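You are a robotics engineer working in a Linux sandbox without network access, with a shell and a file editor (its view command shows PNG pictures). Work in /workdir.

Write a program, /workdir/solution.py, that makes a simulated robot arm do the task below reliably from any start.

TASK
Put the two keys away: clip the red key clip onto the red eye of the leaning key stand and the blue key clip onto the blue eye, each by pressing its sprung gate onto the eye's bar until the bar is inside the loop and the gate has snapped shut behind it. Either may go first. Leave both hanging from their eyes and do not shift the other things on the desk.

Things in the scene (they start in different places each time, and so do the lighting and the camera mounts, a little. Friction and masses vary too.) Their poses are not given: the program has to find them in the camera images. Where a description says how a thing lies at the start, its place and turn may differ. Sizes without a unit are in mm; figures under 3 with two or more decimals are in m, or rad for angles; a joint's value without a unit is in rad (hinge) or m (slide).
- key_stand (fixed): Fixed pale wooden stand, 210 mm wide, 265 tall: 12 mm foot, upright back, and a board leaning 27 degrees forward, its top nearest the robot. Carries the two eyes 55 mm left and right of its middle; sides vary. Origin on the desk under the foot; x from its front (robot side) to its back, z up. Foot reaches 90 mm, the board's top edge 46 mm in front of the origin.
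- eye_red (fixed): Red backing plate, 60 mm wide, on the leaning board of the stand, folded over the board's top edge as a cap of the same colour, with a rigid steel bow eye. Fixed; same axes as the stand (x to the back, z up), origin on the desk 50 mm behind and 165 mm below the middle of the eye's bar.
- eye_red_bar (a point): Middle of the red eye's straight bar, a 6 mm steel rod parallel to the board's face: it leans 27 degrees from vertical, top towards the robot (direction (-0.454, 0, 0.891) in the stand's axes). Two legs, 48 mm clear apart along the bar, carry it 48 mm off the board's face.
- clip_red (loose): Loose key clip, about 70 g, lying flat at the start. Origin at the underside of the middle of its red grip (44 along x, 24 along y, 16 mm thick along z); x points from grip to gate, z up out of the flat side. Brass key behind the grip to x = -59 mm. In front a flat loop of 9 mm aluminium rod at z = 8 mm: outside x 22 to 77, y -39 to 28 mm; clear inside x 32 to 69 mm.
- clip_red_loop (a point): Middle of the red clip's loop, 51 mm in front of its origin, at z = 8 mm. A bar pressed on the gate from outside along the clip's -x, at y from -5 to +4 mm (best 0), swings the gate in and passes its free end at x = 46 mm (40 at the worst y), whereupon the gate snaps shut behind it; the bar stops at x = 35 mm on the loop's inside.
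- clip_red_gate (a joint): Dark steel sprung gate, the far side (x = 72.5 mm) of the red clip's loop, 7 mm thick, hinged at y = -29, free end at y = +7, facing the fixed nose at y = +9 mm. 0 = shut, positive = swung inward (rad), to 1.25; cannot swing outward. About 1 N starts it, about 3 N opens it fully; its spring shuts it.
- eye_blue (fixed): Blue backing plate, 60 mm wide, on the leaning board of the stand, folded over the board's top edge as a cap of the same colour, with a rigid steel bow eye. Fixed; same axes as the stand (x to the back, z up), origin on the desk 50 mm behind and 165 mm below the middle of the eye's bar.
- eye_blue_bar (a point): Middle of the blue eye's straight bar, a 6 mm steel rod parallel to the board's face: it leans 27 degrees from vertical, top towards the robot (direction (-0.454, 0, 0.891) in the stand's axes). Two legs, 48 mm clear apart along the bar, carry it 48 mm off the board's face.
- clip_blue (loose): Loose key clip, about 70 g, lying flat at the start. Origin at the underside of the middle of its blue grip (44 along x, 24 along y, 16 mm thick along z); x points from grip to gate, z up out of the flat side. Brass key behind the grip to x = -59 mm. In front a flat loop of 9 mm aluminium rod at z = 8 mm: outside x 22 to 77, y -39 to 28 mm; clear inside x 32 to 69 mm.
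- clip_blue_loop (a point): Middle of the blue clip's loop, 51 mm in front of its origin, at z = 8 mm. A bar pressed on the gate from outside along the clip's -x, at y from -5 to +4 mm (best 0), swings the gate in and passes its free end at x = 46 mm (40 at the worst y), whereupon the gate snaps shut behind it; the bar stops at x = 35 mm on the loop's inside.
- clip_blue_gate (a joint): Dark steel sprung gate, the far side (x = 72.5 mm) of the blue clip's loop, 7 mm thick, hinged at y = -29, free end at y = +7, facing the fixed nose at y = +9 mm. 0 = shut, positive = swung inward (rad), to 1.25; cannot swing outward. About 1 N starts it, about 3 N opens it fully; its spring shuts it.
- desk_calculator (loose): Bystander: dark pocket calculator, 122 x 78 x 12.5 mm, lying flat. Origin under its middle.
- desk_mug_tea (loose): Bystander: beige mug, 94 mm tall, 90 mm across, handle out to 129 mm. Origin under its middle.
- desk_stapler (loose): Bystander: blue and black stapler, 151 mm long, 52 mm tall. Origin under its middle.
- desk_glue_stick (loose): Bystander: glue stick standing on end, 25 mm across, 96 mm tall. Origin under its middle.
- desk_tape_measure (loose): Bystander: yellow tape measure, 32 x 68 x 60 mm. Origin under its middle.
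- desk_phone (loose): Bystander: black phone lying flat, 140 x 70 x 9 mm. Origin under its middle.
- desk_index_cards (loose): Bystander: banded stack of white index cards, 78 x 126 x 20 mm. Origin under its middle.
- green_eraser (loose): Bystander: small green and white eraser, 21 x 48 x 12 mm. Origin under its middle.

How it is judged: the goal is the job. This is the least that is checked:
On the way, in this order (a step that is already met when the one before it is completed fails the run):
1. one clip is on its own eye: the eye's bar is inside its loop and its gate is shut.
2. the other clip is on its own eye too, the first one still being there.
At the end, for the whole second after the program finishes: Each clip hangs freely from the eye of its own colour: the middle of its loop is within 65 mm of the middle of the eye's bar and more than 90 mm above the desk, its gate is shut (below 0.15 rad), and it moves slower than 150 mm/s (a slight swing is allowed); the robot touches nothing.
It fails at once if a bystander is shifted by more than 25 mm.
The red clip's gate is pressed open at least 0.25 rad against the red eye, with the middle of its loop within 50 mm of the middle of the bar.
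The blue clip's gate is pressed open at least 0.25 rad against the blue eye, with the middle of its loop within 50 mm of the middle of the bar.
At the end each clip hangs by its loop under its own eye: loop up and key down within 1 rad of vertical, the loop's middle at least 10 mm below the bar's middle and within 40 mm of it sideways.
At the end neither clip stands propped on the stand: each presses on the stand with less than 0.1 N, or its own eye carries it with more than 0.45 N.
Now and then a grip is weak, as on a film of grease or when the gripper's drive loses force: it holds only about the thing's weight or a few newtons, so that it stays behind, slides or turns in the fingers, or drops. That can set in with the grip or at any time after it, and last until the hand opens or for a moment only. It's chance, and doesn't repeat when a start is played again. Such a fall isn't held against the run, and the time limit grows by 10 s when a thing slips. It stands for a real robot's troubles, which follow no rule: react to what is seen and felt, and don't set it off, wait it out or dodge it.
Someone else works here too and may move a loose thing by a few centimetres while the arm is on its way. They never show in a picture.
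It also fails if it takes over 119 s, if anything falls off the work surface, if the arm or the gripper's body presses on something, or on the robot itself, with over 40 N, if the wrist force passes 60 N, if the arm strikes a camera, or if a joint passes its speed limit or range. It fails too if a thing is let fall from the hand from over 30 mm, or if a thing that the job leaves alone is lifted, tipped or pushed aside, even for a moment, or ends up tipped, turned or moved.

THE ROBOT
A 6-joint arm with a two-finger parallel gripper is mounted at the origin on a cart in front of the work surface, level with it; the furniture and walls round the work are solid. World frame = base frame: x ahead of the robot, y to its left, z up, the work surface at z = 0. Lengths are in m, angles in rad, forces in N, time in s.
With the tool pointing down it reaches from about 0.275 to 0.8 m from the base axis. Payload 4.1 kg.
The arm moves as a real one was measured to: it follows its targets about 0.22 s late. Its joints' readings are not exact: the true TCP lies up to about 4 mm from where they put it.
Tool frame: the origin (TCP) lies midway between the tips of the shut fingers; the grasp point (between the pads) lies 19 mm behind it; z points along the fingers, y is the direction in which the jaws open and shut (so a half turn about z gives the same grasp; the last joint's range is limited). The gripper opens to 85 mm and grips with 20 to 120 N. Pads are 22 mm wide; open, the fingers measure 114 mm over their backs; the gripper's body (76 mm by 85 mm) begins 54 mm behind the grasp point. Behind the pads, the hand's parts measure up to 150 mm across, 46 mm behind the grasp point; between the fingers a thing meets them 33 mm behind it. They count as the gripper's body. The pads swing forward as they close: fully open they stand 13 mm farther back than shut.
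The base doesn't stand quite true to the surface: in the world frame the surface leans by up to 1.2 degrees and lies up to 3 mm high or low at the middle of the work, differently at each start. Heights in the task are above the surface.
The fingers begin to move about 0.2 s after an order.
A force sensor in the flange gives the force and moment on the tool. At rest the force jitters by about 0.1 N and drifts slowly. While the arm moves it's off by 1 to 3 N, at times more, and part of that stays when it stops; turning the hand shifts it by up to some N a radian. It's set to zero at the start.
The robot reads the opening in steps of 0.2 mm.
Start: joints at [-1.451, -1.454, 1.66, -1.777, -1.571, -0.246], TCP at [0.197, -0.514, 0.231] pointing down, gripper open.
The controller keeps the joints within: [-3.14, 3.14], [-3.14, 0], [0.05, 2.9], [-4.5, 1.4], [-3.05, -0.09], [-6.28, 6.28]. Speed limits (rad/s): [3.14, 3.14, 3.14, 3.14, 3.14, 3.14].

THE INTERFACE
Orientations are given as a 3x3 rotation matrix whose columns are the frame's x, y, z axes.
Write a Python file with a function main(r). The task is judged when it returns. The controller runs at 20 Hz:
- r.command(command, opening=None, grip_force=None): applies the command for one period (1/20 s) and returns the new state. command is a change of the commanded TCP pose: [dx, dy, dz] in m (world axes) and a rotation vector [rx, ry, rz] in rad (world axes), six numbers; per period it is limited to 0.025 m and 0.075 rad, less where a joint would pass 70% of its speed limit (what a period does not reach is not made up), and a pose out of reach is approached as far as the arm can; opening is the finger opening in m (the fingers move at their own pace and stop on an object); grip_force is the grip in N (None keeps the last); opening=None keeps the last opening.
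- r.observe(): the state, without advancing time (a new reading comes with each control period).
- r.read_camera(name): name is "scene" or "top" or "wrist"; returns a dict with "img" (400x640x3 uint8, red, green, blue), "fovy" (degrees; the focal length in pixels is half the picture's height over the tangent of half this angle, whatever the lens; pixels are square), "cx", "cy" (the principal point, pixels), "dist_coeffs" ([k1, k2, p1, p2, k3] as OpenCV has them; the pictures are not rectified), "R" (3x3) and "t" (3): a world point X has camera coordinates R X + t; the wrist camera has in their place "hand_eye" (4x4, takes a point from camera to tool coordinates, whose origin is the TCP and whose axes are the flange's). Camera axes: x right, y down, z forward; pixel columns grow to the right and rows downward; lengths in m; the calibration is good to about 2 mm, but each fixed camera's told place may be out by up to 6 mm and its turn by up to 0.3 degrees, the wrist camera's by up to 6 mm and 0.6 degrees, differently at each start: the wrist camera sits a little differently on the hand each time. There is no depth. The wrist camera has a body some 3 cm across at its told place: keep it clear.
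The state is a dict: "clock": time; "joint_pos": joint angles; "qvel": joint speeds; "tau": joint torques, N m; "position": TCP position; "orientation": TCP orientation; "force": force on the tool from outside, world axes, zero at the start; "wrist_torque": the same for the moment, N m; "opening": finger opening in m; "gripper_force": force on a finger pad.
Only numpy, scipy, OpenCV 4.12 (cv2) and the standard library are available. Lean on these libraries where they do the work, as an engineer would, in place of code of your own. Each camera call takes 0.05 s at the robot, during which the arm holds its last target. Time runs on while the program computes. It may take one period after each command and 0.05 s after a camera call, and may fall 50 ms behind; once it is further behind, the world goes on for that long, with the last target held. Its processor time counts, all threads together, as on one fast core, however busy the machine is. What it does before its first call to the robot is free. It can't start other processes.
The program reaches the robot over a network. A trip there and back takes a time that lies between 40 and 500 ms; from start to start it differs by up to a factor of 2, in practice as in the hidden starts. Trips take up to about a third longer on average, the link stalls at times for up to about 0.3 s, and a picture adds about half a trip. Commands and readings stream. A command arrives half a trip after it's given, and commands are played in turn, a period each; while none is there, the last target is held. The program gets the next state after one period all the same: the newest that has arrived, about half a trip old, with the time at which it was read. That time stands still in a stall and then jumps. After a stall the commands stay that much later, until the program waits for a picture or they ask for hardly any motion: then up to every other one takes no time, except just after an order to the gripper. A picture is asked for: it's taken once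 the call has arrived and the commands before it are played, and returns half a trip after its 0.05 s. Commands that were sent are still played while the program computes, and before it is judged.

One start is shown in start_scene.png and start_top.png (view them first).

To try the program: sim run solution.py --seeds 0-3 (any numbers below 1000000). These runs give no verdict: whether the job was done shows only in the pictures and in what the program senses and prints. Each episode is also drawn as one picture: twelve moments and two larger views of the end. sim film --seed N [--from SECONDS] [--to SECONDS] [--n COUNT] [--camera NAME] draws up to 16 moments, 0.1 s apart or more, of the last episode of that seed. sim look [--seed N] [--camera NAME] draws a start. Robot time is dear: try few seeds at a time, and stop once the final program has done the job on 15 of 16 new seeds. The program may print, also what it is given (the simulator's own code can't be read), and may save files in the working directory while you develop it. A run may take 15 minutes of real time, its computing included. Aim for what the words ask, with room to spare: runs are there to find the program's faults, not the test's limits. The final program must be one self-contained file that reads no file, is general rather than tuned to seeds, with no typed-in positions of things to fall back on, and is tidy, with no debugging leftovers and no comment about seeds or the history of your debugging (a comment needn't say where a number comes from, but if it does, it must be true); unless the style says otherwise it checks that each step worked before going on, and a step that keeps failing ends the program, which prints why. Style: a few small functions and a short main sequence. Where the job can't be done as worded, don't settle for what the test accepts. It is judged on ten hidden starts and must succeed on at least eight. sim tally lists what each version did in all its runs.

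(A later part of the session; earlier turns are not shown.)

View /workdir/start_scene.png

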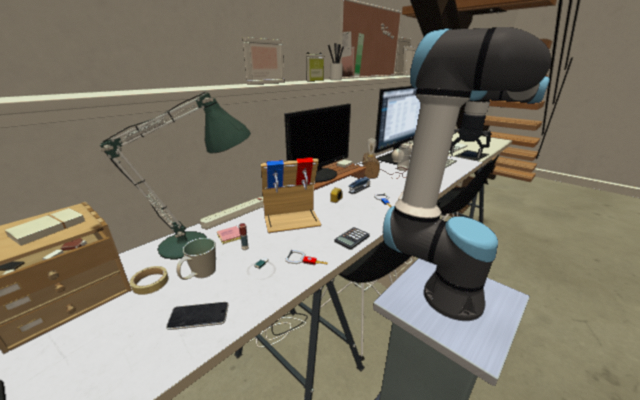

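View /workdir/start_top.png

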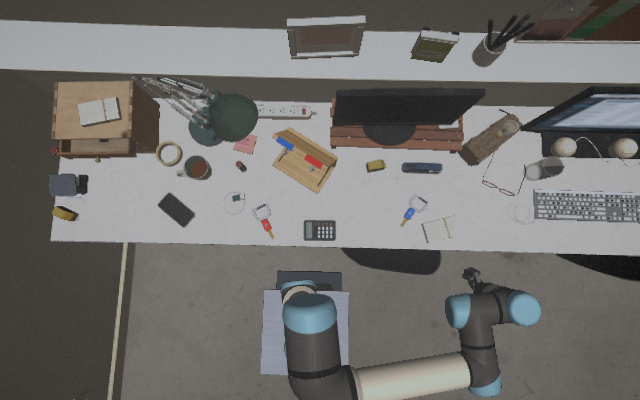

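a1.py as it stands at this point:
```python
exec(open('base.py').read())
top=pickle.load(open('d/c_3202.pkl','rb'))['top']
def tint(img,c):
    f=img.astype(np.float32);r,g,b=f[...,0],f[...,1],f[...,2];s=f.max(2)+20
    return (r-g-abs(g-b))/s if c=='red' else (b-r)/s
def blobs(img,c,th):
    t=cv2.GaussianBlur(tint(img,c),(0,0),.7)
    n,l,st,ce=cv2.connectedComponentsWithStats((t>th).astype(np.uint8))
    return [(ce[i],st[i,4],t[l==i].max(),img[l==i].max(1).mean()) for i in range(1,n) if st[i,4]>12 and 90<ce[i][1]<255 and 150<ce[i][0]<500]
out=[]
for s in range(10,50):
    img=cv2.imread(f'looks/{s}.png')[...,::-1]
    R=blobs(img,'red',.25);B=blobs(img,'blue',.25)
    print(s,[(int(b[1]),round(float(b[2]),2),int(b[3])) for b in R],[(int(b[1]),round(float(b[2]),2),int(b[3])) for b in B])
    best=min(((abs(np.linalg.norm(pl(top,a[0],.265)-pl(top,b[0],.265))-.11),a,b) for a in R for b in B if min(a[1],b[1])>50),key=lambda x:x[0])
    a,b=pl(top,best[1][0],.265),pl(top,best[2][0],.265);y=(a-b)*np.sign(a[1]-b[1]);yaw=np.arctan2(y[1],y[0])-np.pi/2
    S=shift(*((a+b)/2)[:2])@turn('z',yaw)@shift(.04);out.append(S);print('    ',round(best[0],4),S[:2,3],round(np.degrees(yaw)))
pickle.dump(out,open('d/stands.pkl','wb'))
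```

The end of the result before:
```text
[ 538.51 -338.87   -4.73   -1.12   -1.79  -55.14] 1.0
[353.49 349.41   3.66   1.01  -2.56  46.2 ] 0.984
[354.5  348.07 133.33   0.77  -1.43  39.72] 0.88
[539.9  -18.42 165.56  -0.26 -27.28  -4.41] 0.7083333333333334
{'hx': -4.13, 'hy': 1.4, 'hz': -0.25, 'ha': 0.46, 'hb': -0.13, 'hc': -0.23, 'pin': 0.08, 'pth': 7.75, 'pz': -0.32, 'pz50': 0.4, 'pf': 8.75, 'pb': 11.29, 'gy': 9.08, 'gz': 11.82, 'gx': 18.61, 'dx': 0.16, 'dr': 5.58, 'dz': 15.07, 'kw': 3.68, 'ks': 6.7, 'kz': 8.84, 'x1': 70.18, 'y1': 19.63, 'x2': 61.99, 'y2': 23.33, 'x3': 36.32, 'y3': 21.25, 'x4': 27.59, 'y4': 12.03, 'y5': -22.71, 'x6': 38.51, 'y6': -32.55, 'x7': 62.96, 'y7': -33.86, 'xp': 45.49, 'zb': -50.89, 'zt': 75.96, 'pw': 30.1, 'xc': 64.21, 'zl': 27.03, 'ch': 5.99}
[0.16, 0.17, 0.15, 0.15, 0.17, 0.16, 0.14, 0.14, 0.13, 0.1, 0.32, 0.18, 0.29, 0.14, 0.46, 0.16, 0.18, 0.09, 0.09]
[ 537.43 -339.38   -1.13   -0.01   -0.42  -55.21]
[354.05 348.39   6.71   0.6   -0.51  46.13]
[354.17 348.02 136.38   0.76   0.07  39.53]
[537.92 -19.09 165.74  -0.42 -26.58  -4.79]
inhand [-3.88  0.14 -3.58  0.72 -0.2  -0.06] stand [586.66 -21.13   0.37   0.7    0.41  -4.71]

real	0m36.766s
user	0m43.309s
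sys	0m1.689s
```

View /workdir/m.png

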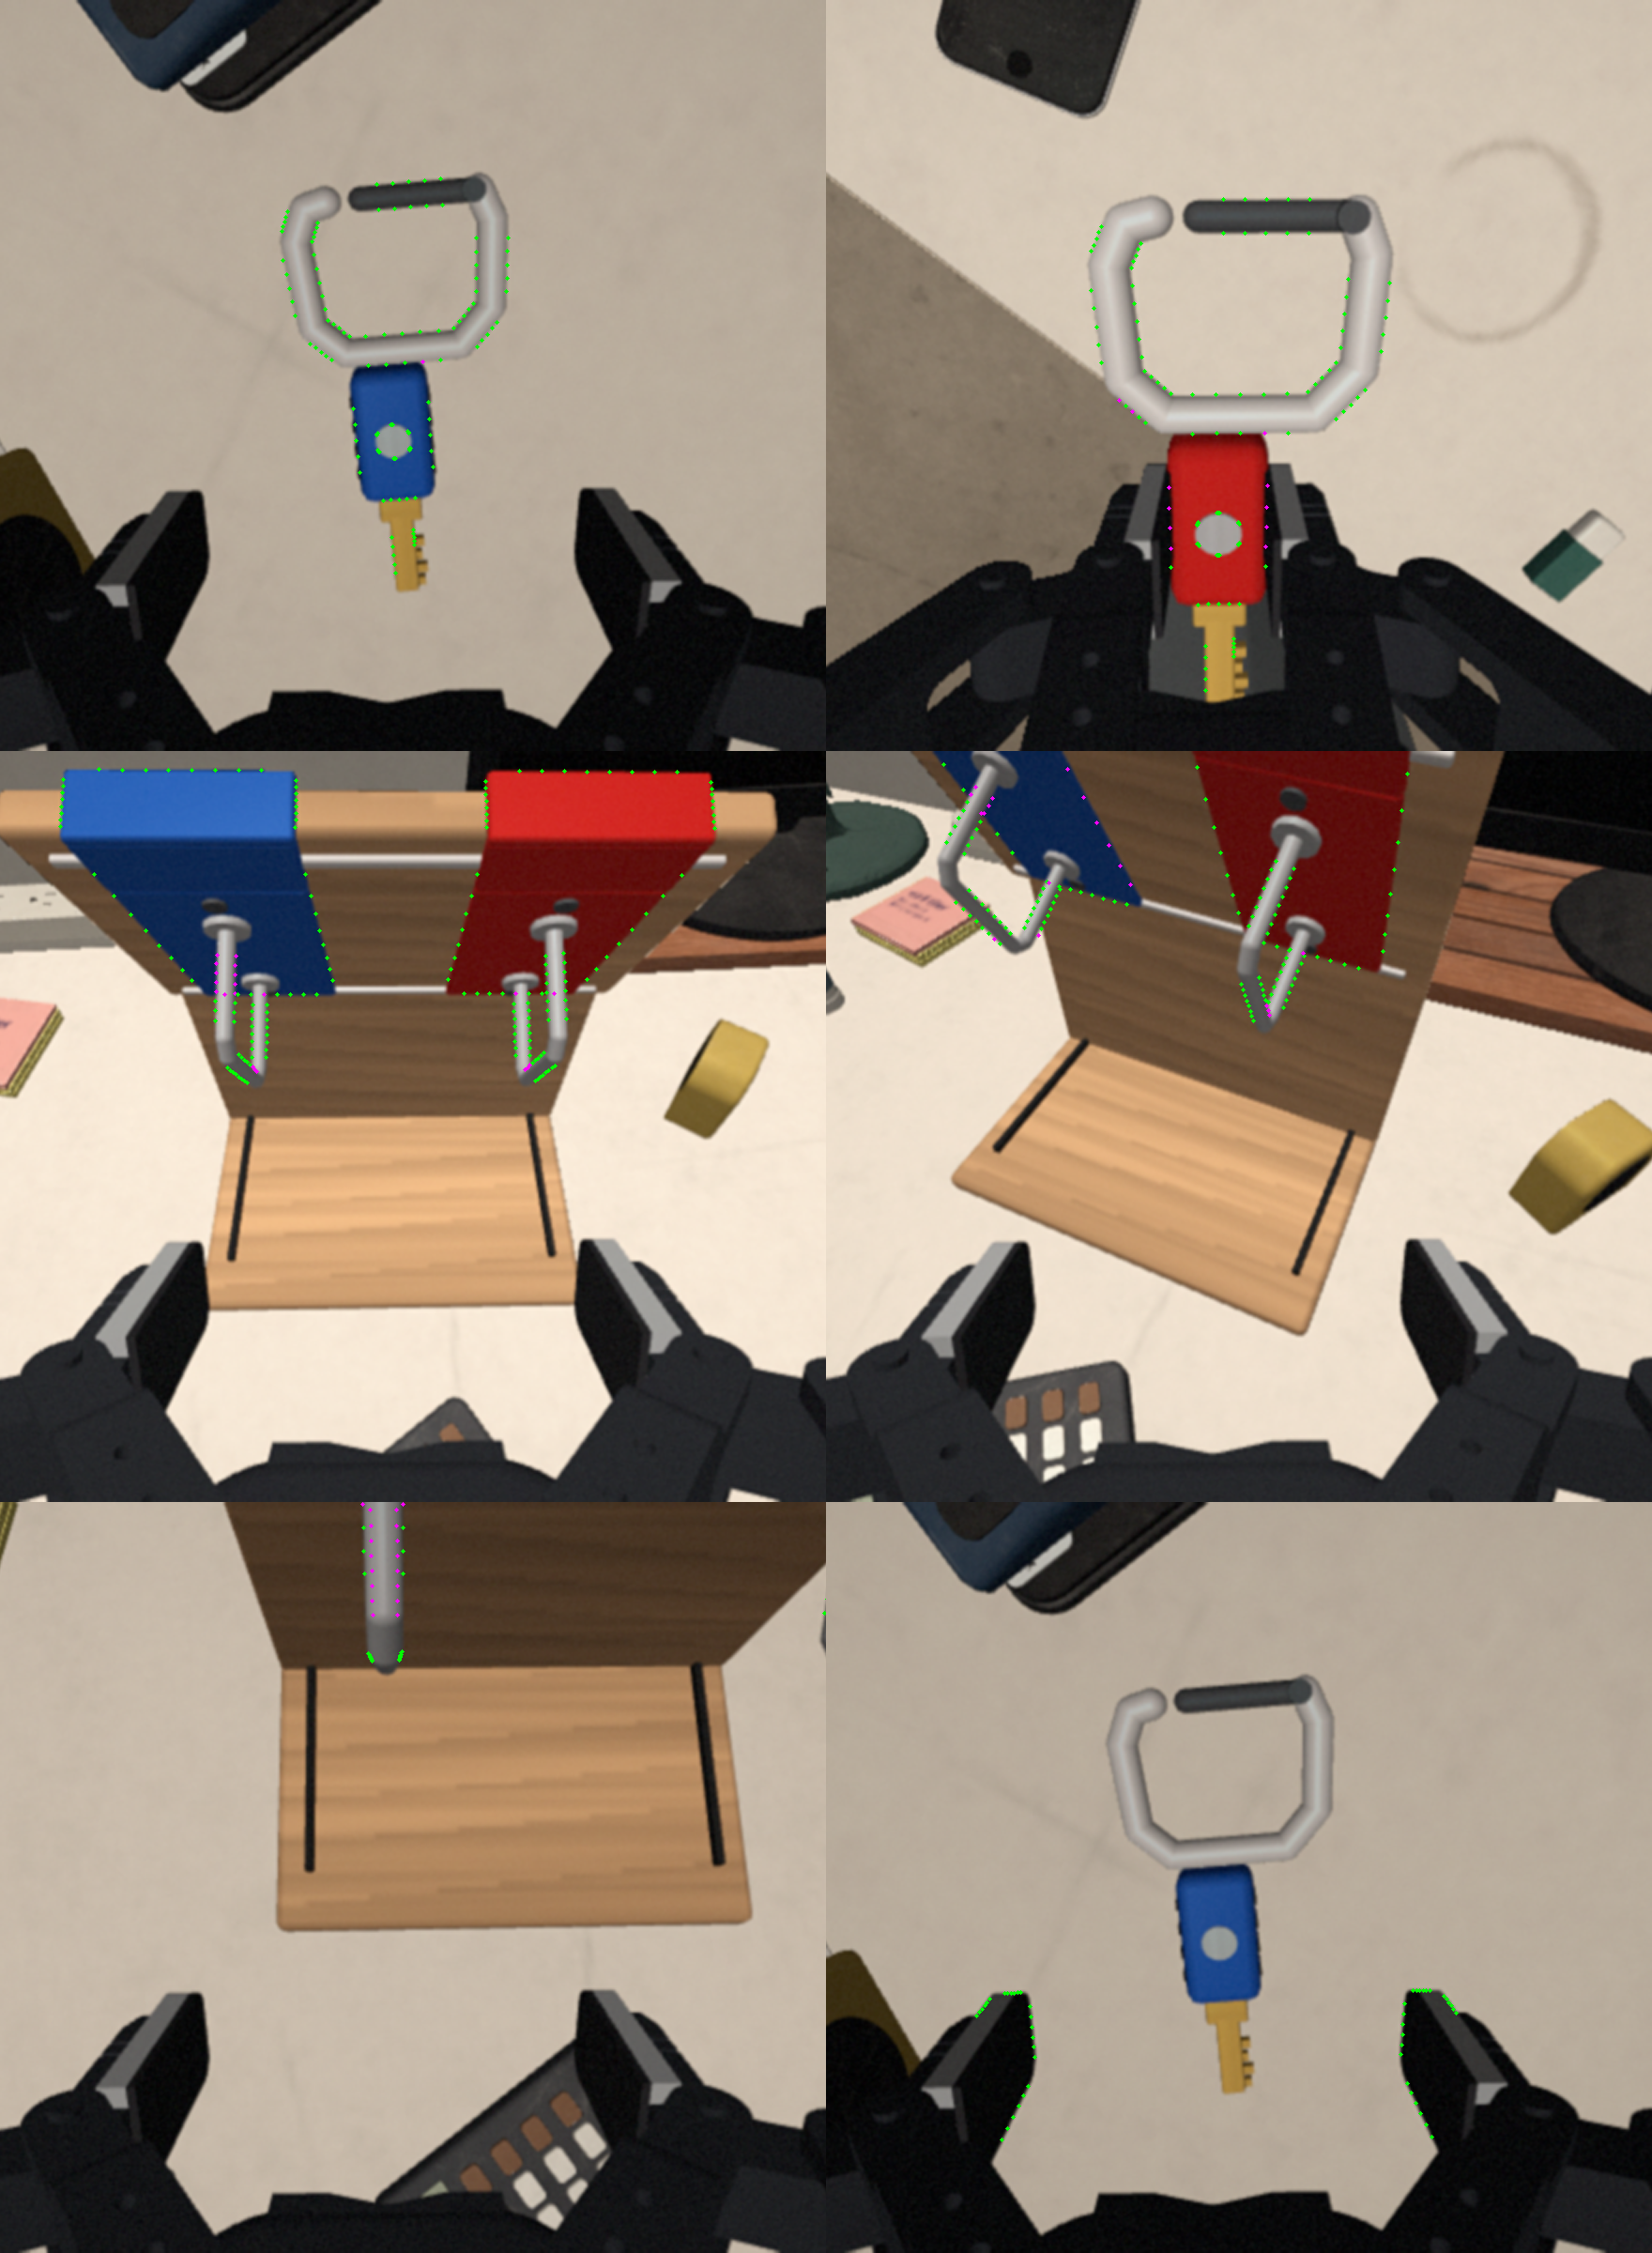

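```bash
cd /workdir; python3 - <<'E'
head='''"""Clip the red and the blue key clip onto the eyes of their colour on the key stand.

The top camera says roughly where things are; the wrist camera then measures each of them by
fitting its outline to the picture. Lengths are in m unless they are marked as mm.

Frames: the hand's has its origin at the TCP, x towards the wrist camera and z up the wrist.
The board's lies midway between the two bars, with x into the board and z up along the bars;
an eye's is the board's, moved to the middle of its bar. Clip and stand are as in the task.
"""
from itertools import product

'''
v=open('vis.py').read()
open('part1.py','w').write(head+v)
E
cat > part2.py <<'E'


# ---------------------------------------------------------------- shapes

LEAN = 27 * DEG
STAND_TO_BOARD = shift(-0.050, 0, 0.165) @ turn("y", -LEAN)
CAP_MIDDLE = (-0.0355, 0.258)                       # x and z in the stand's frame
GATE = np.array([0.0725, 0, 0.008])                 # in the clip's frame
SEAT = np.array([0.0087, 0, -0.0205])               # where a hanging clip's gate rests in the eye
GRASP = shift(z=0.004)                              # the hand in the clip's frame
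NARROW, WIDE, GRIP_FORCE = 0.042, 0.064, 25.0
CLEAR_HEIGHT = 0.125                                # fingertips pass over everything loose

# Balls (x, y, z, radius) in the hand's frame: fingers, knuckles, body and wrist, camera.
HAND = MM * np.array([(x, y, 6, 6) for x in (-6, 6) for y in (-25, 25)]
                     + [(0, y, 35, 18) for y in (-32, 32)] + [(0, y, 70, 24) for y in (-46, 46)]
                     + [(0, 0, z, 45) for z in (100, 140, 180, 220)]
                     + [(0, 0, 273, 60), (45, 0, 141, 22), (71, 0, 141, 22)])
HELD_CLIP = MM * np.array([(60, y, 4, 17) for y in (-22, 0, 22)] + [(-45, 0, 4, 14)])


def pad_outline():
    """The fully open pads, in the hand's frame."""
    edges = []
    for s in (-1, 1):
        inner, outer, tip = s * 42.8, s * 50.5, 13.3
        edges += [("dark", (8, inner, tip), (-10.5, inner, tip), 0, (0, 0, -1)),
                  ("dark", (-11.3, inner, tip + 3), (-11.3, inner, tip + 27), 0, (0, -s, 0)),
                  ("any", (8.8, inner + s, tip), (8.8, outer - s, tip), 0, (0, 0, -1)),
                  ("any", (8.8, outer, tip + 2), (8.8, outer, tip + 11), 0, (0, s, 0))]
    return Outline(edges, 1.2)


def clip_outline(colour, side):
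    """A clip; side is 1 if it lies right way up and -1 if it has landed on its back."""
    loop = [(70.2, 19.6), (62, 23.3), (36.3, 21.3), (27.6, 12), (27.6, -22.7), (38.5, -32.5), (63, -33.9)]
    loop = [(x, side * y, 8) for x, y in loop]
    edges = [("any", a, b, 4.5, None) for a, b in zip(loop, loop[1:])]
    edges += 2 * [("dark", (72.5, side * 2, 8), (72.5, side * -24, 8), 3.5, None),
                  (colour, (-18.6, -7, 11.8), (-18.6, 7, 11.8), 2.5, (-1, 0, 0))]
    for s in (-1, 1):
        edges += [(colour, (-16, s * 9.1, 11.8), (16, s * 9.1, 11.8), 2.5, (0, s, 0)),
                  ("brass", (-33, s * 3.7, 8.8), (-52 if s == side else -41, s * 3.7, 8.8), 0, (0, s, 0))]
    for angle in np.arange(10) * np.pi / 5:         # the round badge on the grip
        out = np.array([np.cos(angle), np.sin(angle), 0])
        rim, along = 5.6 * out + (0, 0, 15.1), np.cross(out, (0, 0, 1))
        edges.append((colour, rim - along, rim + along, 0, -out))
    return Outline(edges, 4)


def plate_edges(colour, y):
    """A coloured plate and its cap, in the board's frame."""
    edges = [(colour, (45.5, y - 27, -51), (45.5, y + 27, -51), 0, (0, 0, -1)),
             (colour, (64.2, y - 27, 76), (64.2, y + 27, 76), 0, (1, 0, 1))]
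    for s in (-1, 1):
        rim = y + s * 30.1
        edges += [(colour, (45.5, rim, -45), (45.5, rim, 72), 0, (0, s, 0)),
                  (colour, (47, rim, 76), (63, rim, 76), 0, (0, s, 0))]
    return edges


def bow_edges(y):
    """A steel bow (bar, upper bend, upper leg, lower leg), in the board's frame."""
    rods = [((0, -15), (0, 20)), ((0, 21), (6, 27)), ((7, 27), (25, 27)), ((12, -27), (30, -27))]
    return [("steel", (a[0], y, a[1]), (b[0], y, b[1]), 3, None) for a, b in rods]


class Stand:
    """The stand's pose, and which eye is on which side."""

    def __init__(self, T, eye_y):
        self.board, self.eye_y = T @ STAND_TO_BOARD, eye_y
        self.loaded = set()                         # the eyes that carry their clip

    @property
    def pose(self):
        return self.board @ inv(STAND_TO_BOARD)

    def eye(self, colour):
        return self.board @ shift(y=self.eye_y[colour])

    def clearance(self, hands, balls):
        """The least gap between the stand and the balls, over the given hand poses."""
        boxes = [(self.pose, (-90, -102, 0), (45, 102, 12)), (self.pose, (18, -105, 0), (45, 105, 150)),
                 (self.board, (45, -105, -65), (66, 105, 77))]
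        boxes += [(self.eye(c), (-3, -3, -30), (45, 3, 30)) for c in self.eye_y]
        boxes += [(self.pose @ shift(y=self.eye_y[c]), (-55, -42, 12), (-28, 42, 160)) for c in self.loaded]
        centres = np.array([apply(T, balls[:, :3]) for T in hands])
        gaps = []
        for frame, low, high in boxes:
            local = apply(inv(frame), centres)
            gaps.append(norm(local - np.clip(local, MM * np.array(low), MM * np.array(high)), axis=2))
        return np.min(np.array(gaps) - balls[:, 3])


class Clip:
    """What is known of one clip."""

    def __init__(self, colour, T):
        self.colour, self.pose, self.side = colour, T, 1
        self.outlines = {side: clip_outline(colour, side) for side in (1, -1)}
        self.held = None                            # its pose in the hand's frame, while gripped

    def best_fit(self, picture, guesses, slack, reaches=(14, 8, 4, 2), enough=0.8):
        """Try (side, pose) guesses until one fits well; returns (score, side, pose) of the best."""
        best = (0.0, self.side, self.pose)
        for side, guess in guesses:
            T, score = self.outlines[side].fit(picture, guess, slack, reaches)
            if score > best[0]:
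                best = (score, side, T)
            if score > enough:
                break
        return best


# ---------------------------------------------------------------- the robot

class Setback(Exception):
    """A step did not work; the message says why."""


def joints(hand):
    """The first five joint angles of the arm (elbow up) for a hand pose; nan if out of reach."""
    upper, fore, axis = 0.425, 0.3922, -hand[:3, 2]
    wrist = hand[:3, 3] - 0.2729 * axis
    with np.errstate(invalid="ignore"):
        base = np.arctan2(wrist[1], wrist[0]) - np.arcsin(0.1333 / norm(wrist[:2]))
        out, across = np.array([np.cos(base), np.sin(base), 0]), np.array([-np.sin(base), np.cos(base), 0])
        link = unit(np.cross(axis, across))
        u, v = (wrist - 0.0997 * link) @ out, wrist[2] - 0.0997 * link[2] - 0.1625
        elbow = np.arccos((u * u + v * v - upper ** 2 - fore ** 2) / (2 * upper * fore))
    shoulder = -np.arctan2(v, u) - np.arctan2(fore * np.sin(elbow), upper + fore * np.cos(elbow))
    pitch = -np.pi / 2 - np.arctan2(link[2], link @ out) - shoulder - elbow
    return np.array([base, shoulder, elbow, pitch, -np.arccos(axis @ across)])


def reachable(hand):
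    """Whether the arm can take this pose, away from its joint limits and from itself."""
    q = joints(hand)
    return 0.4 < q[2] < 2.8 and -4.3 < q[3] < 1.2 and -2.8 < q[4] < -0.35


def curve(start, end, bulge=(0, 0, 0), count=24):
    """Poses from start to end, the middle of the way displaced by `bulge`."""
    u = np.linspace(0, 1, count)[:, None]
    a, b = Rotation.from_matrix([start[:3, :3], end[:3, :3]]).as_euler("ZYX")
    rotations = Rotation.from_euler("ZYX", a + u * (b - a)).as_matrix()
    positions = start[:3, 3] + u * (end[:3, 3] - start[:3, 3]) + 4 * u * (1 - u) * np.array(bulge)
    return [pose(R, p) for R, p in zip(rotations, positions)]


class Robot:
    """Moves, grips and takes pictures, all in terms of the hand's frame."""

    TOOL = turn("x", np.pi)                         # between the tool's frame and the hand's
    PERIOD = 0.05

    def __init__(self, link):
        self.link, self.state = link, link.observe()
        self.target = self.home = self.hand
        self.camera_error = np.eye(4)

    @property
    def hand(self):
        return pose(self.state["orientation"], self.state["position"]) @ self.TOOL

    @property
    def holding(self):
        return 0.012 < self.state["opening"] < 0.034

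    def step(self, T, **gripper):
        self.state = self.link.command(np.r_[T[:3, 3] - self.target[:3, 3], rotvec(self.target, T)], **gripper)
        self.target = T

    def wait(self, seconds):
        for _ in range(round(seconds / self.PERIOD)):
            self.step(self.target)

    def follow(self, path, speed, max_force=25.0, carrying=False):
        """Run smoothly along a list of poses; backs off if the hand meets something."""
        turns = np.array([rotvec(a, b) for a, b in zip(path, path[1:])])
        moves = np.diff([T[:3, 3] for T in path], axis=0)
        swings = abs(np.diff([joints(T) for T in path], axis=0)).max(axis=1)
        if np.isnan(swings).any():
            raise Setback("the way leads out of the arm's reach")
        times = np.max([norm(moves, axis=1) / speed, norm(turns, axis=1) / 1.2, swings / 1.4], axis=0) + 1e-6
        count, ramp = int(times.sum() / self.PERIOD) + 1, np.hanning(10 if speed > 0.1 else 6)[1:-1]
        progress = np.cumsum(np.convolve(np.ones(count) / count, ramp / ramp.sum())) * times.sum()
        forces, trail = [self.state["force"]], [self.target]
        for place in np.interp(progress, np.r_[0, np.cumsum(times)], np.arange(len(path))):
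            i = min(int(place), len(path) - 2)
            u = place - i
            self.step(pose(cv2.Rodrigues(u * turns[i])[0] @ path[i][:3, :3], path[i][:3, 3] + u * moves[i]))
            forces.append(self.state["force"])
            trail.append(self.target)
            if norm(forces[-1] - forces[-30:][0]) > max_force:
                for T in trail[:-24:-2]:
                    self.step(T)
                raise Setback("the hand met something")
            if carrying and not self.holding:
                raise Setback("the clip slipped out of the fingers")

    def move(self, end, speed=0.2, **checks):
        self.follow(curve(self.target, end, count=8), speed, **checks)

    def travel(self, end, stand, carrying=False):
        """Go to a pose by the straightest curve that keeps clear of the stand."""
        balls = np.vstack([HAND, HELD_CLIP]) if carrying else HAND
        margin = min(0.02, stand.clearance([self.target, end], balls) - 0.002)
        away, up = -stand.pose[:3, 0], np.array([0, 0, 1])
        for back, rise in sorted(product(np.arange(0, 0.2, 0.025), (0, 0.06, 0.15)), key=sum):
            path = curve(self.target, end, back * away + rise * up)
            if stand.clearance(path, balls) >= margin and all(map(reachable, path[2:-2])):
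                return self.follow(path, 0.25 if carrying else 0.35, carrying=carrying)
        raise Setback("found no clear way round the stand")

    def order_fingers(self, opening):
        self.step(self.target, opening=opening, grip_force=GRIP_FORCE)

    def fingers(self, opening):
        """Move the fingers and wait until they have arrived, or have stopped on something."""
        self.order_fingers(opening)
        for _ in range(40):
            self.wait(self.PERIOD)
            if abs(self.state["opening"] - opening) < 0.004 or (opening == 0 and self.state["gripper_force"] > 10):
                break
        self.wait(0.15)

    def top_picture(self):
        shot = self.link.read_camera("top")
        return Picture(shot, inv(pose(shot["R"], shot["t"])))

    def picture(self):
        """A wrist picture, taken with the arm at rest."""
        self.wait(0.4)
        for _ in range(4):
            shot = self.link.read_camera("wrist")
            self.state = self.link.observe()
            if abs(self.state["qvel"]).max() < 0.025:
                break
        return Picture(shot, self.hand @ self.camera_error @ self.TOOL @ shot["hand_eye"])


# ---------------------------------------------------------------- finding things

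def patches(picture, colour, z):
    """Patches of a colour, taken to lie at height z: (pose along the long side, size, strength)."""
    value = tint(picture.rgb, colour)
    count, labels, stats, _ = cv2.connectedComponentsWithStats((value > 0.2).astype(np.uint8))
    found = []
    for label in np.flatnonzero(stats[1:, cv2.CC_STAT_AREA] > 25) + 1:
        rows, columns = np.nonzero(labels == label)
        strength = value[rows, columns].max()
        core = value[rows, columns] > 0.55 * strength
        if strength > 0.3 and core.sum() > 15:
            points = picture.on_level(np.c_[columns, rows][core], z)
            spread, axes = np.linalg.eigh(np.cov(points[:, :2].T))
            T = shift(*points.mean(axis=0)) @ turn("z", np.arctan2(axes[1, 1], axes[0, 1]))
            found.append((T, np.sqrt(12 * abs(spread[::-1])), strength))
    return found


def spot_stand(picture):
    """The stand in a top picture: a red and a blue cap in line, 110 mm apart."""
    def misfit(pair):
        between = pair[0][0][:3, 3] - pair[1][0][:3, 3]
        return ((norm(between) - 0.11) / 0.005) ** 2 + sum(
            ((size[0] - 0.06) / 0.008) ** 2 + (T[:3, 1] @ unit(between) / 0.15) ** 2 for T, size, _ in pair)

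    pair = min(product(*(patches(picture, c, CAP_MIDDLE[1]) for c in ("red", "blue"))), key=misfit, default=None)
    if pair is None or misfit(pair) > 30:
        raise Setback("the top camera shows no stand")
    red, blue = (T[:2, 3] for T, _, _ in pair)
    side = np.sign(red[1] - blue[1])
    left = side * (red - blue)
    T = shift(*(red + blue) / 2) @ turn("z", np.arctan2(-left[0], left[1])) @ shift(-CAP_MIDDLE[0])
    return Stand(T, {"red": 0.055 * side, "blue": -0.055 * side})


def clip_guesses(picture, colour, stand):
    """Poses of patches that may be a lying clip's grip, the likeliest first, key end behind."""
    cap = apply(stand.pose, (CAP_MIDDLE[0], stand.eye_y[colour], CAP_MIDDLE[1]))
    sight = unit(cap - picture.camera[:3, 3])
    rated = []
    for T, size, strength in patches(picture, colour, 0.013):
        on_cap = norm(np.cross(T[:3, 3] - picture.camera[:3, 3], sight)) < 0.02
        if on_cap or not (0.025 < size[0] < 0.065 and 0.012 < size[1] < 0.038):
            continue
        ends = [T, T @ turn("z", np.pi)]
        key = [(-x, 0, -0.004) for x in (0.030, 0.036, 0.042)]
        brass = [tint(picture.colours(apply(end, key)), "brass").mean() for end in ends]
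        rating = strength + abs(brass[0] - brass[1]) - 15 * norm(size - (0.042, 0.023))
        rated.append((rating, ends[np.argmax(brass)] @ shift(z=-0.013)))
    return [T for _, T in sorted(rated, key=lambda item: -item[0])]


def survey_stand(robot, stand):
    """Measure the stand, and how the camera sits on the hand, from in front of the board."""
    plates = [edge for c, y in stand.eye_y.items() for edge in plate_edges(c, y / MM)]
    bows = [edge for y in stand.eye_y.values() for edge in bow_edges(y / MM)]
    for y in (0, 0.03, -0.03):
        robot.travel(stand.pose @ shift(-0.15, y, 0.205) @ turn("y", -50 * DEG), stand)
        picture = robot.picture()
        pads, pad_score = pad_outline().fit(picture, robot.hand, 3 * [0.004] + 3 * [0.005], (24, 12, 6, 3, 2))
        if pad_score < 0.7:
            continue
        robot.camera_error = inv(pads) @ robot.hand @ robot.camera_error
        picture.camera = robot.hand @ inv(pads) @ picture.camera
        slack = 3 * [0.01] + 3 * [0.015]
        board, _ = Outline(plates, 6).fit(picture, stand.board, slack, (48, 30, 16, 8))
        board, score = Outline(plates + bows, 5).fit(picture, board, slack, (5, 3, 2))
        log("stand", pad_score, score, robot.camera_error, inv(stand.board) @ board)
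        if score > 0.6:
            stand.board = board
            return
    raise Setback("could not measure the stand")


def see_lying(robot, clip, stand):
    """Update the pose of a clip on the desk from a wrist picture; False if it is not in view."""
    picture = robot.picture()
    places = clip_guesses(picture, clip.colour, stand)[:2]
    guesses = [(side, T @ turn("z", yaw)) for T in places for yaw in (0, np.pi) for side in (clip.side, -clip.side)]
    score, side, T = clip.best_fit(picture, guesses, 3 * [0.01] + [0.05, 0.05, 0.1], (20, 12, 7, 4, 2))
    log("lying", score, side, T)
    if score > 0.55:
        clip.side, clip.pose = side, T
    return score > 0.55


def see_held(robot, clip):
    """Update the clip's pose in the hand from a wrist picture, and return the picture."""
    picture = robot.picture()
    if not robot.holding:
        raise Setback("the clip slipped out of the fingers")
    pivot = shift(z=0.006)
    turned = [pivot @ turn("y", angle * DEG) @ inv(pivot) @ inv(GRASP)
              for angle in (0, 12, -12, 25, -25, 40, -40, 55, 70, 85, -55)]
    guesses = [(clip.side, robot.hand @ held) for held in [clip.held] + turned]
    score, _, T = clip.best_fit(picture, guesses, [0.008, 0.001, 0.004, 0.02, 0.15, 0.02], (24, 12, 6, 3, 2), 0.65)
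    log("held", score, inv(robot.hand) @ T, robot.state["gripper_force"])
    if score < 0.4:
        raise Setback("cannot make out the clip in the hand")
    clip.pose, clip.held = T, inv(robot.hand) @ T
    return picture


def hangs(robot, clip, stand):
    """Whether a wrist picture shows the clip hanging from its eye; updates its pose if so."""
    picture = robot.picture()
    seat = apply(stand.eye(clip.colour), SEAT)
    guesses = [(clip.side, pose(stand.pose[:3, :3], seat) @ turn("x", roll * DEG) @ turn("y", (swing - 90) * DEG)
                @ shift(*-GATE)) for roll in (0, 10, -10) for swing in (0, 12, -12, 25, -25)]
    score, _, T = clip.best_fit(picture, guesses, [0.003, 0.008, 0.008, 0.2, 0.15, 0.15], (20, 12, 6, 3, 2), 0.55)
    log("hang", score, inv(pose(stand.pose[:3, :3], seat)) @ T @ shift(*GATE) @ turn("y", np.pi / 2))
    if score < 0.4 or norm(apply(T, GATE) - seat) > 0.035 or T[2, 0] < 0.7:
        return False
    clip.pose = T
    return True


# ---------------------------------------------------------------- picking up

def level(T):
    """The pose with its heading only."""
    return shift(*T[:3, 3]) @ turn("z", heading(T))


def raised(T, z):
    return shift(z=max(0, z - T[2, 3])) @ T


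def straight(held):
    """Whether the clip sits well enough in the hand to be pressed onto an eye."""
    error = GRASP @ held
    return norm(rotvec(np.eye(4), error)) < 9 * DEG and abs(error[0, 3]) < 0.014 and abs(error[2, 3]) < 0.007


def plan_grasp(clip, stand):
    """Hand poses high above, just above and at the grip; leaning or turned if the stand is near."""
    slope = np.arcsin(clip.pose[2, 0])
    middle = level(clip.pose @ shift(z=0.008)) @ turn("y", -slope if abs(slope) > 4 * DEG else 0)
    for lean, yaw in [(0, 0), (-6, 0), (0, 180), (-20, 0), (20, 180), (-35, 0), (-20, 180), (-35, 180), (20, 0), (35, 180)]:
        hand = middle @ turn("z", yaw * DEG) @ shift(z=0.011 * np.sin(abs(lean) * DEG) - 0.008) @ GRASP
        hand = hand @ turn("y", lean * DEG)
        for back in (0, 0.03, 0.06):
            high = raised(shift(*-back * stand.pose[:3, 0]) @ hand @ shift(z=0.09), CLEAR_HEIGHT)
            near = hand @ shift(z=0.022)
            if (stand.clearance(curve(high, near, count=8), HAND) > 0.008 and stand.clearance([hand], HAND) > 0.002
                    and reachable(high) and reachable(hand)):
                return high, near, hand
    raise Setback("the clip lies where the hand cannot get at it")


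def rise(robot, stand, carrying=False):
    """Lift the hand above the loose things."""
    if robot.target[2, 3] < CLEAR_HEIGHT - 0.001:
        ends = [raised(shift(*-back * stand.pose[:3, 0]) @ robot.target, CLEAR_HEIGHT + 0.01) for back in (0, 0.03, 0.06)]
        end = max(ends, key=lambda T: min(0.008, stand.clearance(curve(robot.target, T, count=8)[2:], HAND)))
        robot.move(end, carrying=carrying)


def search(robot, clip, stand):
    """Find a clip that is not where it was: from overhead, by the top camera, then at the stand."""
    rise(robot, stand)
    above = raised(level(clip.pose), 0.22)
    if stand.clearance([above], HAND) > 0.015 and reachable(above):
        robot.travel(above, stand)
        if see_lying(robot, clip, stand):
            return
    robot.travel(stand.pose @ shift(-0.17, 0, 0.2) @ turn("y", -25 * DEG), stand)
    if see_lying(robot, clip, stand):
        return
    robot.travel(robot.home, stand)
    robot.wait(0.3)
    guesses = clip_guesses(robot.top_picture(), clip.colour, stand)
    if not guesses:
        raise Setback("the clip is nowhere to be seen")
    clip.pose = guesses[0]


def pick_up(robot, clip, stand):
    """Close in on the clip, looking again at each stop in case it has been moved; grip and lift it."""
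    robot.order_fingers(NARROW)
    rise(robot, stand)
    robot.travel(plan_grasp(clip, stand)[0], stand)
    if not see_lying(robot, clip, stand):
        search(robot, clip, stand)
    for _ in range(4):
        high, near, hand = plan_grasp(clip, stand)
        if norm((near - robot.target)[:2, 3]) > 0.07 or norm(rotvec(near, robot.target)) > 25 * DEG:
            rise(robot, stand)
            robot.travel(high, stand)
        else:
            robot.move(near, 0.15)
        if not see_lying(robot, clip, stand):
            raise Setback("lost sight of the clip")
        _, near, hand = plan_grasp(clip, stand)
        if norm((near - robot.target)[:3, 3]) < 0.008 and norm(rotvec(near, robot.target)) < 6 * DEG:
            break
    else:
        raise Setback("the clip does not stay in one place")
    robot.move(hand, 0.04, max_force=10)
    robot.wait(0.15)
    robot.fingers(0)
    log("grip", robot.state["opening"], robot.state["gripper_force"], robot.state["force"])
    if not robot.holding:
        raise Setback("the fingers did not close on the grip")
    clip.held = inv(hand) @ clip.pose
    robot.move(hand @ shift(z=0.02), 0.08, carrying=True)
    if clip.held[0, 0] > 0:                         # the loop is on the camera's side
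        see_held(robot, clip)


def put_down(robot, clip, stand, spot):
    """Lay the clip flat at a free spot; one that hangs askew is pivoted on its low end."""
    pitch = -np.arcsin(clip.held[2, 0])
    askew = pitch - np.clip(pitch, -15 * DEG, 35 * DEG)
    low_end = shift(0.075 if askew > 0 else -0.059, 0, 0.004)
    attitude = (turn("y", askew) @ inv(clip.held))[:3, :3]
    fingers = clip.held[:3, :3].T @ (np.array([0, 0, 0.006]) - clip.held[:3, 3])
    path = []
    for angle in np.linspace(askew, 0, 6):
        grip = apply(spot @ shift(z=0.003) @ low_end @ turn("y", angle) @ inv(low_end), fingers)
        hand = pose(spot[:3, :3] @ attitude, grip) @ shift(z=-0.006)
        path.append(raised(hand, spot[2, 3] + 0.004 + 0.011 * norm(hand[2, :2])))
    above = raised(path[0], max(CLEAR_HEIGHT, path[0][2, 3] + 0.1))
    if norm((path[0] - robot.target)[:2, 3]) > 0.04 or abs(askew) > 0:
        robot.move(raised(robot.target, min(above[2, 3], robot.target[2, 3] + 0.12)), carrying=True)
        robot.travel(above, stand, carrying=True)
        robot.move(shift(z=0.015) @ path[0], 0.15, carrying=True)
    robot.follow(curve(robot.target, path[0], count=4) + path[1:], 0.04, max_force=10)
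    clip.pose, clip.held = spot, None
    robot.fingers(NARROW)


# ---------------------------------------------------------------- clipping on

def bar_in_clip(clip, stand):
    """Where the bar's line crosses the plane of the loop: x and y on the clip, and z along the bar."""
    eye = inv(clip.pose) @ stand.eye(clip.colour)
    along = (GATE[2] - eye[2, 3]) / eye[2, 2]
    x, y, _ = apply(eye, (0, 0, along))
    return x, y * clip.side, along


def hand_for_bar(clip, stand, x, y=0.0):
    """The hand pose that sets the clip square to the bar, with the bar at (x, y) on the clip."""
    return stand.eye(clip.colour) @ shift(-x, -y * clip.side, -GATE[2]) @ inv(clip.held)


def gate_shut(picture, clip):
    """Whether the dark gate is seen in its shut place, between its hinge and the bar."""
    def brightness(points):
        return np.median(picture.colours(apply(clip.pose, MM * np.array(points) * (1, clip.side, 1))).max(axis=1))

    gate = [(72.5, y, 10) for y in range(-16, -3, 2)]
    rod = [(27.6, y, 11) for y in range(-20, 10, 4)]
    outline = Outline([("dark", (72.5, -4 * clip.side, 8), (72.5, -20 * clip.side, 8), 3.5, None)], 2)
    found = outline.match(picture, clip.pose, 3)[2].mean()
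    log("gate", brightness(gate) / brightness(rod), found)
    return brightness(gate) < 0.55 * brightness(rod) and found > 0.4


def line_up(robot, clip, stand):
    """Carry the clip to just in front of its bar, and measure both in one picture."""
    rise(robot, stand, carrying=True)
    robot.travel(shift(z=0.025) @ hand_for_bar(clip, stand, 0.11), stand, carrying=True)
    robot.move(hand_for_bar(clip, stand, 0.089), 0.1, carrying=True)
    picture = see_held(robot, clip)
    bow = Outline(bow_edges(stand.eye_y[clip.colour] / MM)[:3], 1.5)
    board, score = bow.fit(picture, stand.board, [1e-4, 0.003, 1e-4, 1e-4, 1e-4, 1e-4], (12, 6, 3))
    log("bow", score, inv(stand.board) @ board)
    if score > 0.4:
        stand.board = board


def press_on(robot, clip, stand):
    """Press the gate onto the bar until it has snapped shut behind it; otherwise draw back."""
    for _ in range(3):
        if not straight(clip.held):
            break
        start = min(bar_in_clip(clip, stand)[0], 0.086)
        stops = [(start, 0), (min(start, 0.056), 0), (0.042, 0.005)]
        try:
            robot.follow([robot.target] + [hand_for_bar(clip, stand, *stop) for stop in stops], 0.035,
                         max_force=14, carrying=True)
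        except Setback as setback:
            print(f"{clip.colour} clip: {setback}")
        picture = see_held(robot, clip)
        x, y, along = bar_in_clip(clip, stand)
        log("bar", x, y, along)
        if 0.03 < x < 0.069 and -0.03 < y < 0.02 and abs(along) < 0.03 and gate_shut(picture, clip):
            return
    raise Setback("the gate did not snap shut behind the bar")


def hand_for_gate(clip, stand, gap):
    """The hand pose that holds the gate `gap` off its seat, key as far down as the arm allows."""
    place = apply(stand.eye(clip.colour), SEAT + gap * np.array([0.6, 0, 0.8]))
    gate = apply(clip.held, GATE + (0, -0.004 * clip.side, 0))
    for tilt, yaw in product(range(55, 26, -4), (0, 12, -12)):
        hand = pose(stand.pose[:3, :3], place) @ turn("z", yaw * DEG) @ turn("y", -tilt * DEG) @ shift(*-gate)
        if reachable(hand) and reachable(hand @ shift(z=0.02)):
            log("release", tilt, yaw)
            return hand
    raise Setback("cannot lower the clip within the arm's reach")


def let_hang(robot, clip, stand):
    """Swing the key down and bring the gate to its seat, so that letting go hardly drops it."""
    robot.move(hand_for_gate(clip, stand, 0.012), 0.07, max_force=14, carrying=True)
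    see_held(robot, clip)
    robot.move(hand_for_gate(clip, stand, 0.004), 0.03, max_force=14, carrying=True)
    robot.wait(0.2)


def withdraw(robot, clip, stand):
    """Open the hand and draw it back to where it has the eye and the clip in view."""
    clip.held = None
    robot.fingers(WIDE)
    view = stand.pose @ shift(-0.14, stand.eye_y[clip.colour], 0.15) @ turn("y", -42 * DEG)
    robot.follow(curve(robot.target, robot.target @ shift(z=0.02), count=3)
                 + curve(robot.target @ shift(z=0.02), view, count=8)[1:], 0.12)


def clip_on(robot, clip, stand):
    """From in front of the bar to hanging free; on a setback the clip is left in hand or lying."""
    try:
        press_on(robot, clip, stand)
    except Setback:
        if robot.holding:
            back = robot.target[:3, 3] - stand.board[:3, 3]
            robot.move(shift(*stand.board[:3, 0] * (-0.115 - back @ stand.board[:3, 0])) @ robot.target,
                       0.03, max_force=10)
            raise
    else:
        try:
            let_hang(robot, clip, stand)
        except Setback as setback:
            print(f"{clip.colour} clip: {setback}")
    withdraw(robot, clip, stand)
    if not any(hangs(robot, clip, stand) for _ in range(3)):
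        raise Setback("the clip does not hang from its eye")


# ---------------------------------------------------------------- the job

def put_away(robot, clip, stand, spots):
    """Hang one clip on its eye. `spots` collects the places that clips have left free."""
    for _ in range(6):
        try:
            if clip.held is not None and robot.holding:
                if clip.held[0, 0] > 0:
                    see_held(robot, clip)
                put_down(robot, clip, stand, spots[0] if spots else level(clip.pose) @ shift(-0.03, 0, -0.02))
            elif clip.held is not None:
                clip.pose, clip.held = shift(*robot.hand[:2, 3]) @ turn("z", heading(robot.hand)), None
                robot.order_fingers(NARROW)
                search(robot, clip, stand)
            pick_up(robot, clip, stand)
            if not straight(clip.held):
                raise Setback("the clip sits askew in the fingers")
            line_up(robot, clip, stand)
            clip_on(robot, clip, stand)
            stand.loaded.add(clip.colour)
            return
        except Setback as setback:
            print(f"{clip.colour} clip: {setback}")
    raise Setback(f"the {clip.colour} clip keeps failing")


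def main(r):
    robot = Robot(r)
    try:
        overview = robot.top_picture()
        stand = spot_stand(overview)
        clips = [Clip(colour, clip_guesses(overview, colour, stand)[0]) for colour in ("red", "blue")]
        survey_stand(robot, stand)
        for clip in clips:
            put_away(robot, clip, stand, [])
        for _ in range(8):
            hangs(robot, clip, stand)
        print("Both clips hang from their eyes.")
    except Setback as setback:
        print("Gave up:", setback)
E
cat > dbgtail.py <<'E'


import pickle as _p, time as _t
_R=[None];_P=[]
def log(*a):
    f=lambda v:(np.r_[v[:3,3]*1000,np.degrees(Rotation.from_matrix(v[:3,:3]).as_rotvec())].round(1).tolist() if getattr(v,'shape',0)==(4,4) else np.round(v,4).tolist() if not isinstance(v,str) else v)
    print('%.1f'%_R[0].state['clock'],'#%d'%(len(_P)-1),*map(f,a))
_i=Robot.__init__
def _init(s,l): _i(s,l);_R[0]=s
Robot.__init__=_init
_pi=Picture.__init__
def _pinit(s,shot,cam): _pi(s,shot,cam);_P.append((shot,cam,_R[0].hand))
Picture.__init__=_pinit
_m=main
def main(r):
    try:_m(r)
    finally:
        n='/workdir/d/run_%d.pkl'%int(abs(_P[0][0]['t'][0])*1e6);_p.dump(_P,open(n,'wb'));print(n)
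E
cat part1.py part2.py dbgtail.py > dev.py
cat > t1.py <<'E'
from dev import *
import dev,pickle,time
top=pickle.load(open('d/c_3202.pkl','rb'))['top']
class R: pass
dev._R[0]=R();R.hand=0
for s in range(10,50):
    top['img']=cv2.imread(f'looks/{s}.png')[...,::-1].copy();t=time.time()
    p=Picture(top,inv(pose(top['R'],top['t'])));st=spot_stand(p);o=[]
    for c in('red','blue'):
        g=clip_guesses(p,c,st);cl=Clip(c,g[0])
        try:
            h,n,hand=plan_grasp(cl,st);k=inv(g[0])@hand
            o+=[len(g),g[0][:2,3].round(2),round(heading(g[0])/DEG),'grasp',(rotvec(np.eye(4),k)/DEG).round()[1:],round(norm((h-hand)[:2,3]),2),round(st.clearance(curve(h,hand),HAND),3),'|']
        except Setback as e:o+=[e]
    print(s,st.pose[:2,3].round(2),*o,round(time.time()-t,2))
E
python3 t1.py
```

```text
10 [0.65 0.03] 1 [0.53 0.44] -8 grasp [0. 0.] 0.0 0.23 | 1 [ 0.55 -0.31] -37 grasp [0. 0.] 0.0 0.19 | 0.31
11 [ 0.62 -0.03] 2 [ 0.39 -0.14] -22 grasp [ 0. -0.] 0.0 0.099 | 1 [0.52 0.3 ] -9 grasp [0. 0.] 0.0 0.16 | 0.24
12 [0.58 0.2 ] 1 [0.43 0.35] 17 grasp [0. 0.] 0.0 0.039 | 1 [ 0.45 -0.33] -5 grasp [0. 0.] 0.0 0.351 | 0.22
13 [0.6  0.04] 1 [0.48 0.25] 23 grasp [ 0. -0.] 0.0 0.059 | 1 [ 0.43 -0.27] -36 grasp [ 0. -0.] 0.0 0.174 | 0.22
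14 [0.61 0.19] 2 [ 0.46 -0.12] -2 grasp [ 0. -0.] 0.0 0.186 | 1 [0.34 0.39] -17 grasp [ 0. -0.] 0.0 0.137 | 0.24
15 [ 0.59 -0.04] 1 [0.42 0.29] 9 grasp [ 0. -0.] 0.0 0.185 | 1 [ 0.46 -0.25] -30 grasp [0. 0.] 0.0 0.071 | 0.21
16 [ 0.56 -0.03] 1 [0.46 0.39] 30 grasp [0. 0.] 0.0 0.254 | 1 [ 0.4  -0.25] 20 grasp [ 0. -0.] 0.0 0.087 | 0.23
17 [0.68 0.04] 1 [0.45 0.37] 23 grasp [ 0. -0.] 0.0 0.201 | 1 [ 0.45 -0.29] -40 grasp [0. 0.] 0.0 0.211 | 0.21
18 [0.54 0.07] 1 [0.47 0.38] 38 grasp [0. 0.] 0.0 0.138 | 1 [ 0.49 -0.28] -47 grasp [ 0. -0.] 0.0 0.179 | 0.19
19 [0.63 0.05] 1 [ 0.49 -0.35] 14 grasp [ 0. -0.] 0.0 0.253 | 1 [0.44 0.31] -53 grasp [ 0. -0.] 0.0 0.137 | 0.21
20 [ 0.58 -0.01] 3 [0.51 0.37] 43 grasp [0. 0.] 0.0 0.221 | 1 [ 0.54 -0.3 ] -22 grasp [ 0. -0.] 0.0 0.118 | 0.19
21 [ 0.61 -0.03] 1 [ 0.44 -0.33] -4 grasp [0. 0.] 0.0 0.171 | 1 [0.39 0.37] -23 grasp [0. 0.] 0.0 0.289 | 0.21
22 [0.57 0.04] 1 [ 0.42 -0.25] 7 grasp [0. 0.] 0.0 0.142 | 1 [0.47 0.32] -30 grasp [0. 0.] 0.0 0.115 | 0.18
23 [0.67 0.04] 3 [0.5  0.31] 20 grasp [0. 0.] 0.0 0.158 | 1 [ 0.42 -0.17] -57 grasp [0. 0.] 0.0 0.15 | 0.19
24 [0.58 0.04] 1 [0.51 0.4 ] -18 grasp [ 0. -0.] 0.0 0.182 | 1 [ 0.5  -0.29] -9 grasp [0. 0.] 0.0 0.164 | 0.21
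25 [ 0.57 -0.06] 1 [0.51 0.23] 25 grasp [0. 0.] 0.0 0.116 | 1 [ 0.46 -0.35] -27 grasp [0. 0.] 0.0 0.137 | 0.2
26 [ 0.54 -0.01] 1 [ 0.45 -0.19] 20 grasp [ 0. -0.] 0.0 0.033 | 2 [0.49 0.33] -36 grasp [0. 0.] 0.0 0.169 | 0.19
27 [0.71 0.07] 1 [0.46 0.35] 40 grasp [0. 0.] 0.0 0.176 | 2 [ 0.43 -0.33] -7 grasp [0. 0.] 0.0 0.297 | 0.26
28 [0.63 0.01] 2 [ 0.55 -0.32] -4 grasp [0. 0.] 0.0 0.153 | 1 [0.47 0.33] -43 grasp [ 0. -0.] 0.0 0.191 | 0.22
29 [0.53 0.15] 1 [0.49 0.34] 45 grasp [0. 0.] 0.0 0.024 | 1 [ 0.43 -0.35] 19 grasp [0. 0.] 0.0 0.34 | 0.21
30 [0.64 0.04] 1 [ 0.54 -0.16] 26 grasp [ 0. -0.] 0.0 0.042 | 1 [0.47 0.26] -49 grasp [ 0. -0.] 0.0 0.084 | 0.19
31 [0.68 0.04] 2 [0.41 0.35] -4 grasp [0. 0.] 0.0 0.226 | 1 [ 0.39 -0.27] 15 grasp [0. 0.] 0.0 0.23 | 0.19
32 [0.52 0.2 ] 2 [0.42 0.42] 13 grasp [ 0. -0.] 0.0 0.064 | 1 [ 0.42 -0.38] -9 grasp [0. 0.] 0.0 0.394 | 0.2
33 [0.56 0.09] 2 [0.37 0.31] 39 grasp [ 0. -0.] 0.0 0.108 | 1 [ 0.4  -0.36] -28 grasp [0. 0.] 0.0 0.289 | 0.25
34 [0.57 0.21] 1 [0.38 0.35] 52 grasp [0. 0.] 0.0 0.056 | 1 [ 0.48 -0.37] -50 grasp [0. 0.] 0.0 0.409 | 0.18
35 [0.58 0.02] 1 [ 0.53 -0.3 ] -23 grasp [ 0. -0.] 0.0 0.137 | 1 [0.38 0.24] -2 grasp [0. 0.] 0.0 0.132 | 0.2
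36 [ 0.54 -0.02] 1 [ 0.44 -0.38] -5 grasp [ 0. -0.] 0.0 0.2 | 1 [0.48 0.21] 17 grasp [ 0. -0.] 0.0 0.065 | 0.2
37 [ 0.6  -0.05] 1 [0.43 0.4 ] 1 grasp [0. 0.] 0.0 0.287 | 1 [ 0.36 -0.37] -14 grasp [0. 0.] 0.0 0.213 | 0.16
38 [0.59 0.02] 1 [0.4  0.19] 7 grasp [ 0. -0.] 0.0 0.088 | 1 [ 0.36 -0.35] -17 grasp [0. 0.] 0.0 0.235 | 0.19
39 [0.61 0.14] 1 [ 0.47 -0.28] 22 grasp [ 0. -0.] 0.0 0.257 | 1 [0.4  0.23] 13 grasp [ 0. -0.] 0.0 0.064 | 0.23
40 [0.6  0.04] 1 [ 0.46 -0.23] -10 grasp [0. 0.] 0.0 0.134 | 1 [0.46 0.34] -48 grasp [0. 0.] 0.0 0.145 | 0.21
41 [0.63 0.04] 1 [ 0.5  -0.15] 51 grasp [0. 0.] 0.0 0.026 | 1 [0.43 0.2 ] -34 grasp [0. 0.] 0.0 0.076 | 0.18
42 [0.54 0.05] 1 [0.47 0.37] 20 grasp [0. 0.] 0.0 0.153 | 1 [ 0.41 -0.23] 2 grasp [0. 0.] 0.0 0.13 | 0.17
43 [0.66 0.03] 2 [ 0.48 -0.27] 1 grasp [ 0. -0.] 0.0 0.168 | 1 [0.45 0.38] -20 grasp [0. 0.] 0.0 0.221 | 0.18
44 [0.56 0.1 ] 1 [ 0.45 -0.24] 42 grasp [0. 0.] 0.0 0.165 | 1 [0.45 0.33] -43 grasp [0. 0.] 0.0 0.062 | 0.21
45 [ 0.59 -0.04] 1 [ 0.55 -0.35] 42 grasp [0. 0.] 0.0 0.134 | 1 [0.47 0.25] -56 grasp [0. 0.] 0.0 0.11 | 0.22
46 [0.69 0.03] 2 [0.47 0.38] -16 grasp [0. 0.] 0.0 0.233 | 1 [ 0.55 -0.33] -33 grasp [0. 0.] 0.0 0.197 | 0.27
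47 [0.66 0.05] 2 [ 0.58 -0.15] 0 grasp [0. 0.] 0.0 0.045 | 1 [0.55 0.31] -7 grasp [ 0. -0.] 0.0 0.099 | 0.23
48 [0.56 0.07] 1 [0.4 0.3] 32 grasp [0. 0.] 0.0 0.088 | 1 [ 0.42 -0.15] -56 grasp [ 0. -0.] 0.0 0.087 | 0.23
49 [ 0.59 -0.03] 1 [ 0.43 -0.37] -21 grasp [0. 0.] 0.0 0.175 | 2 [0.44 0.25] 10 grasp [ 0. -0.] 0.0 0.139 | 0.22
```

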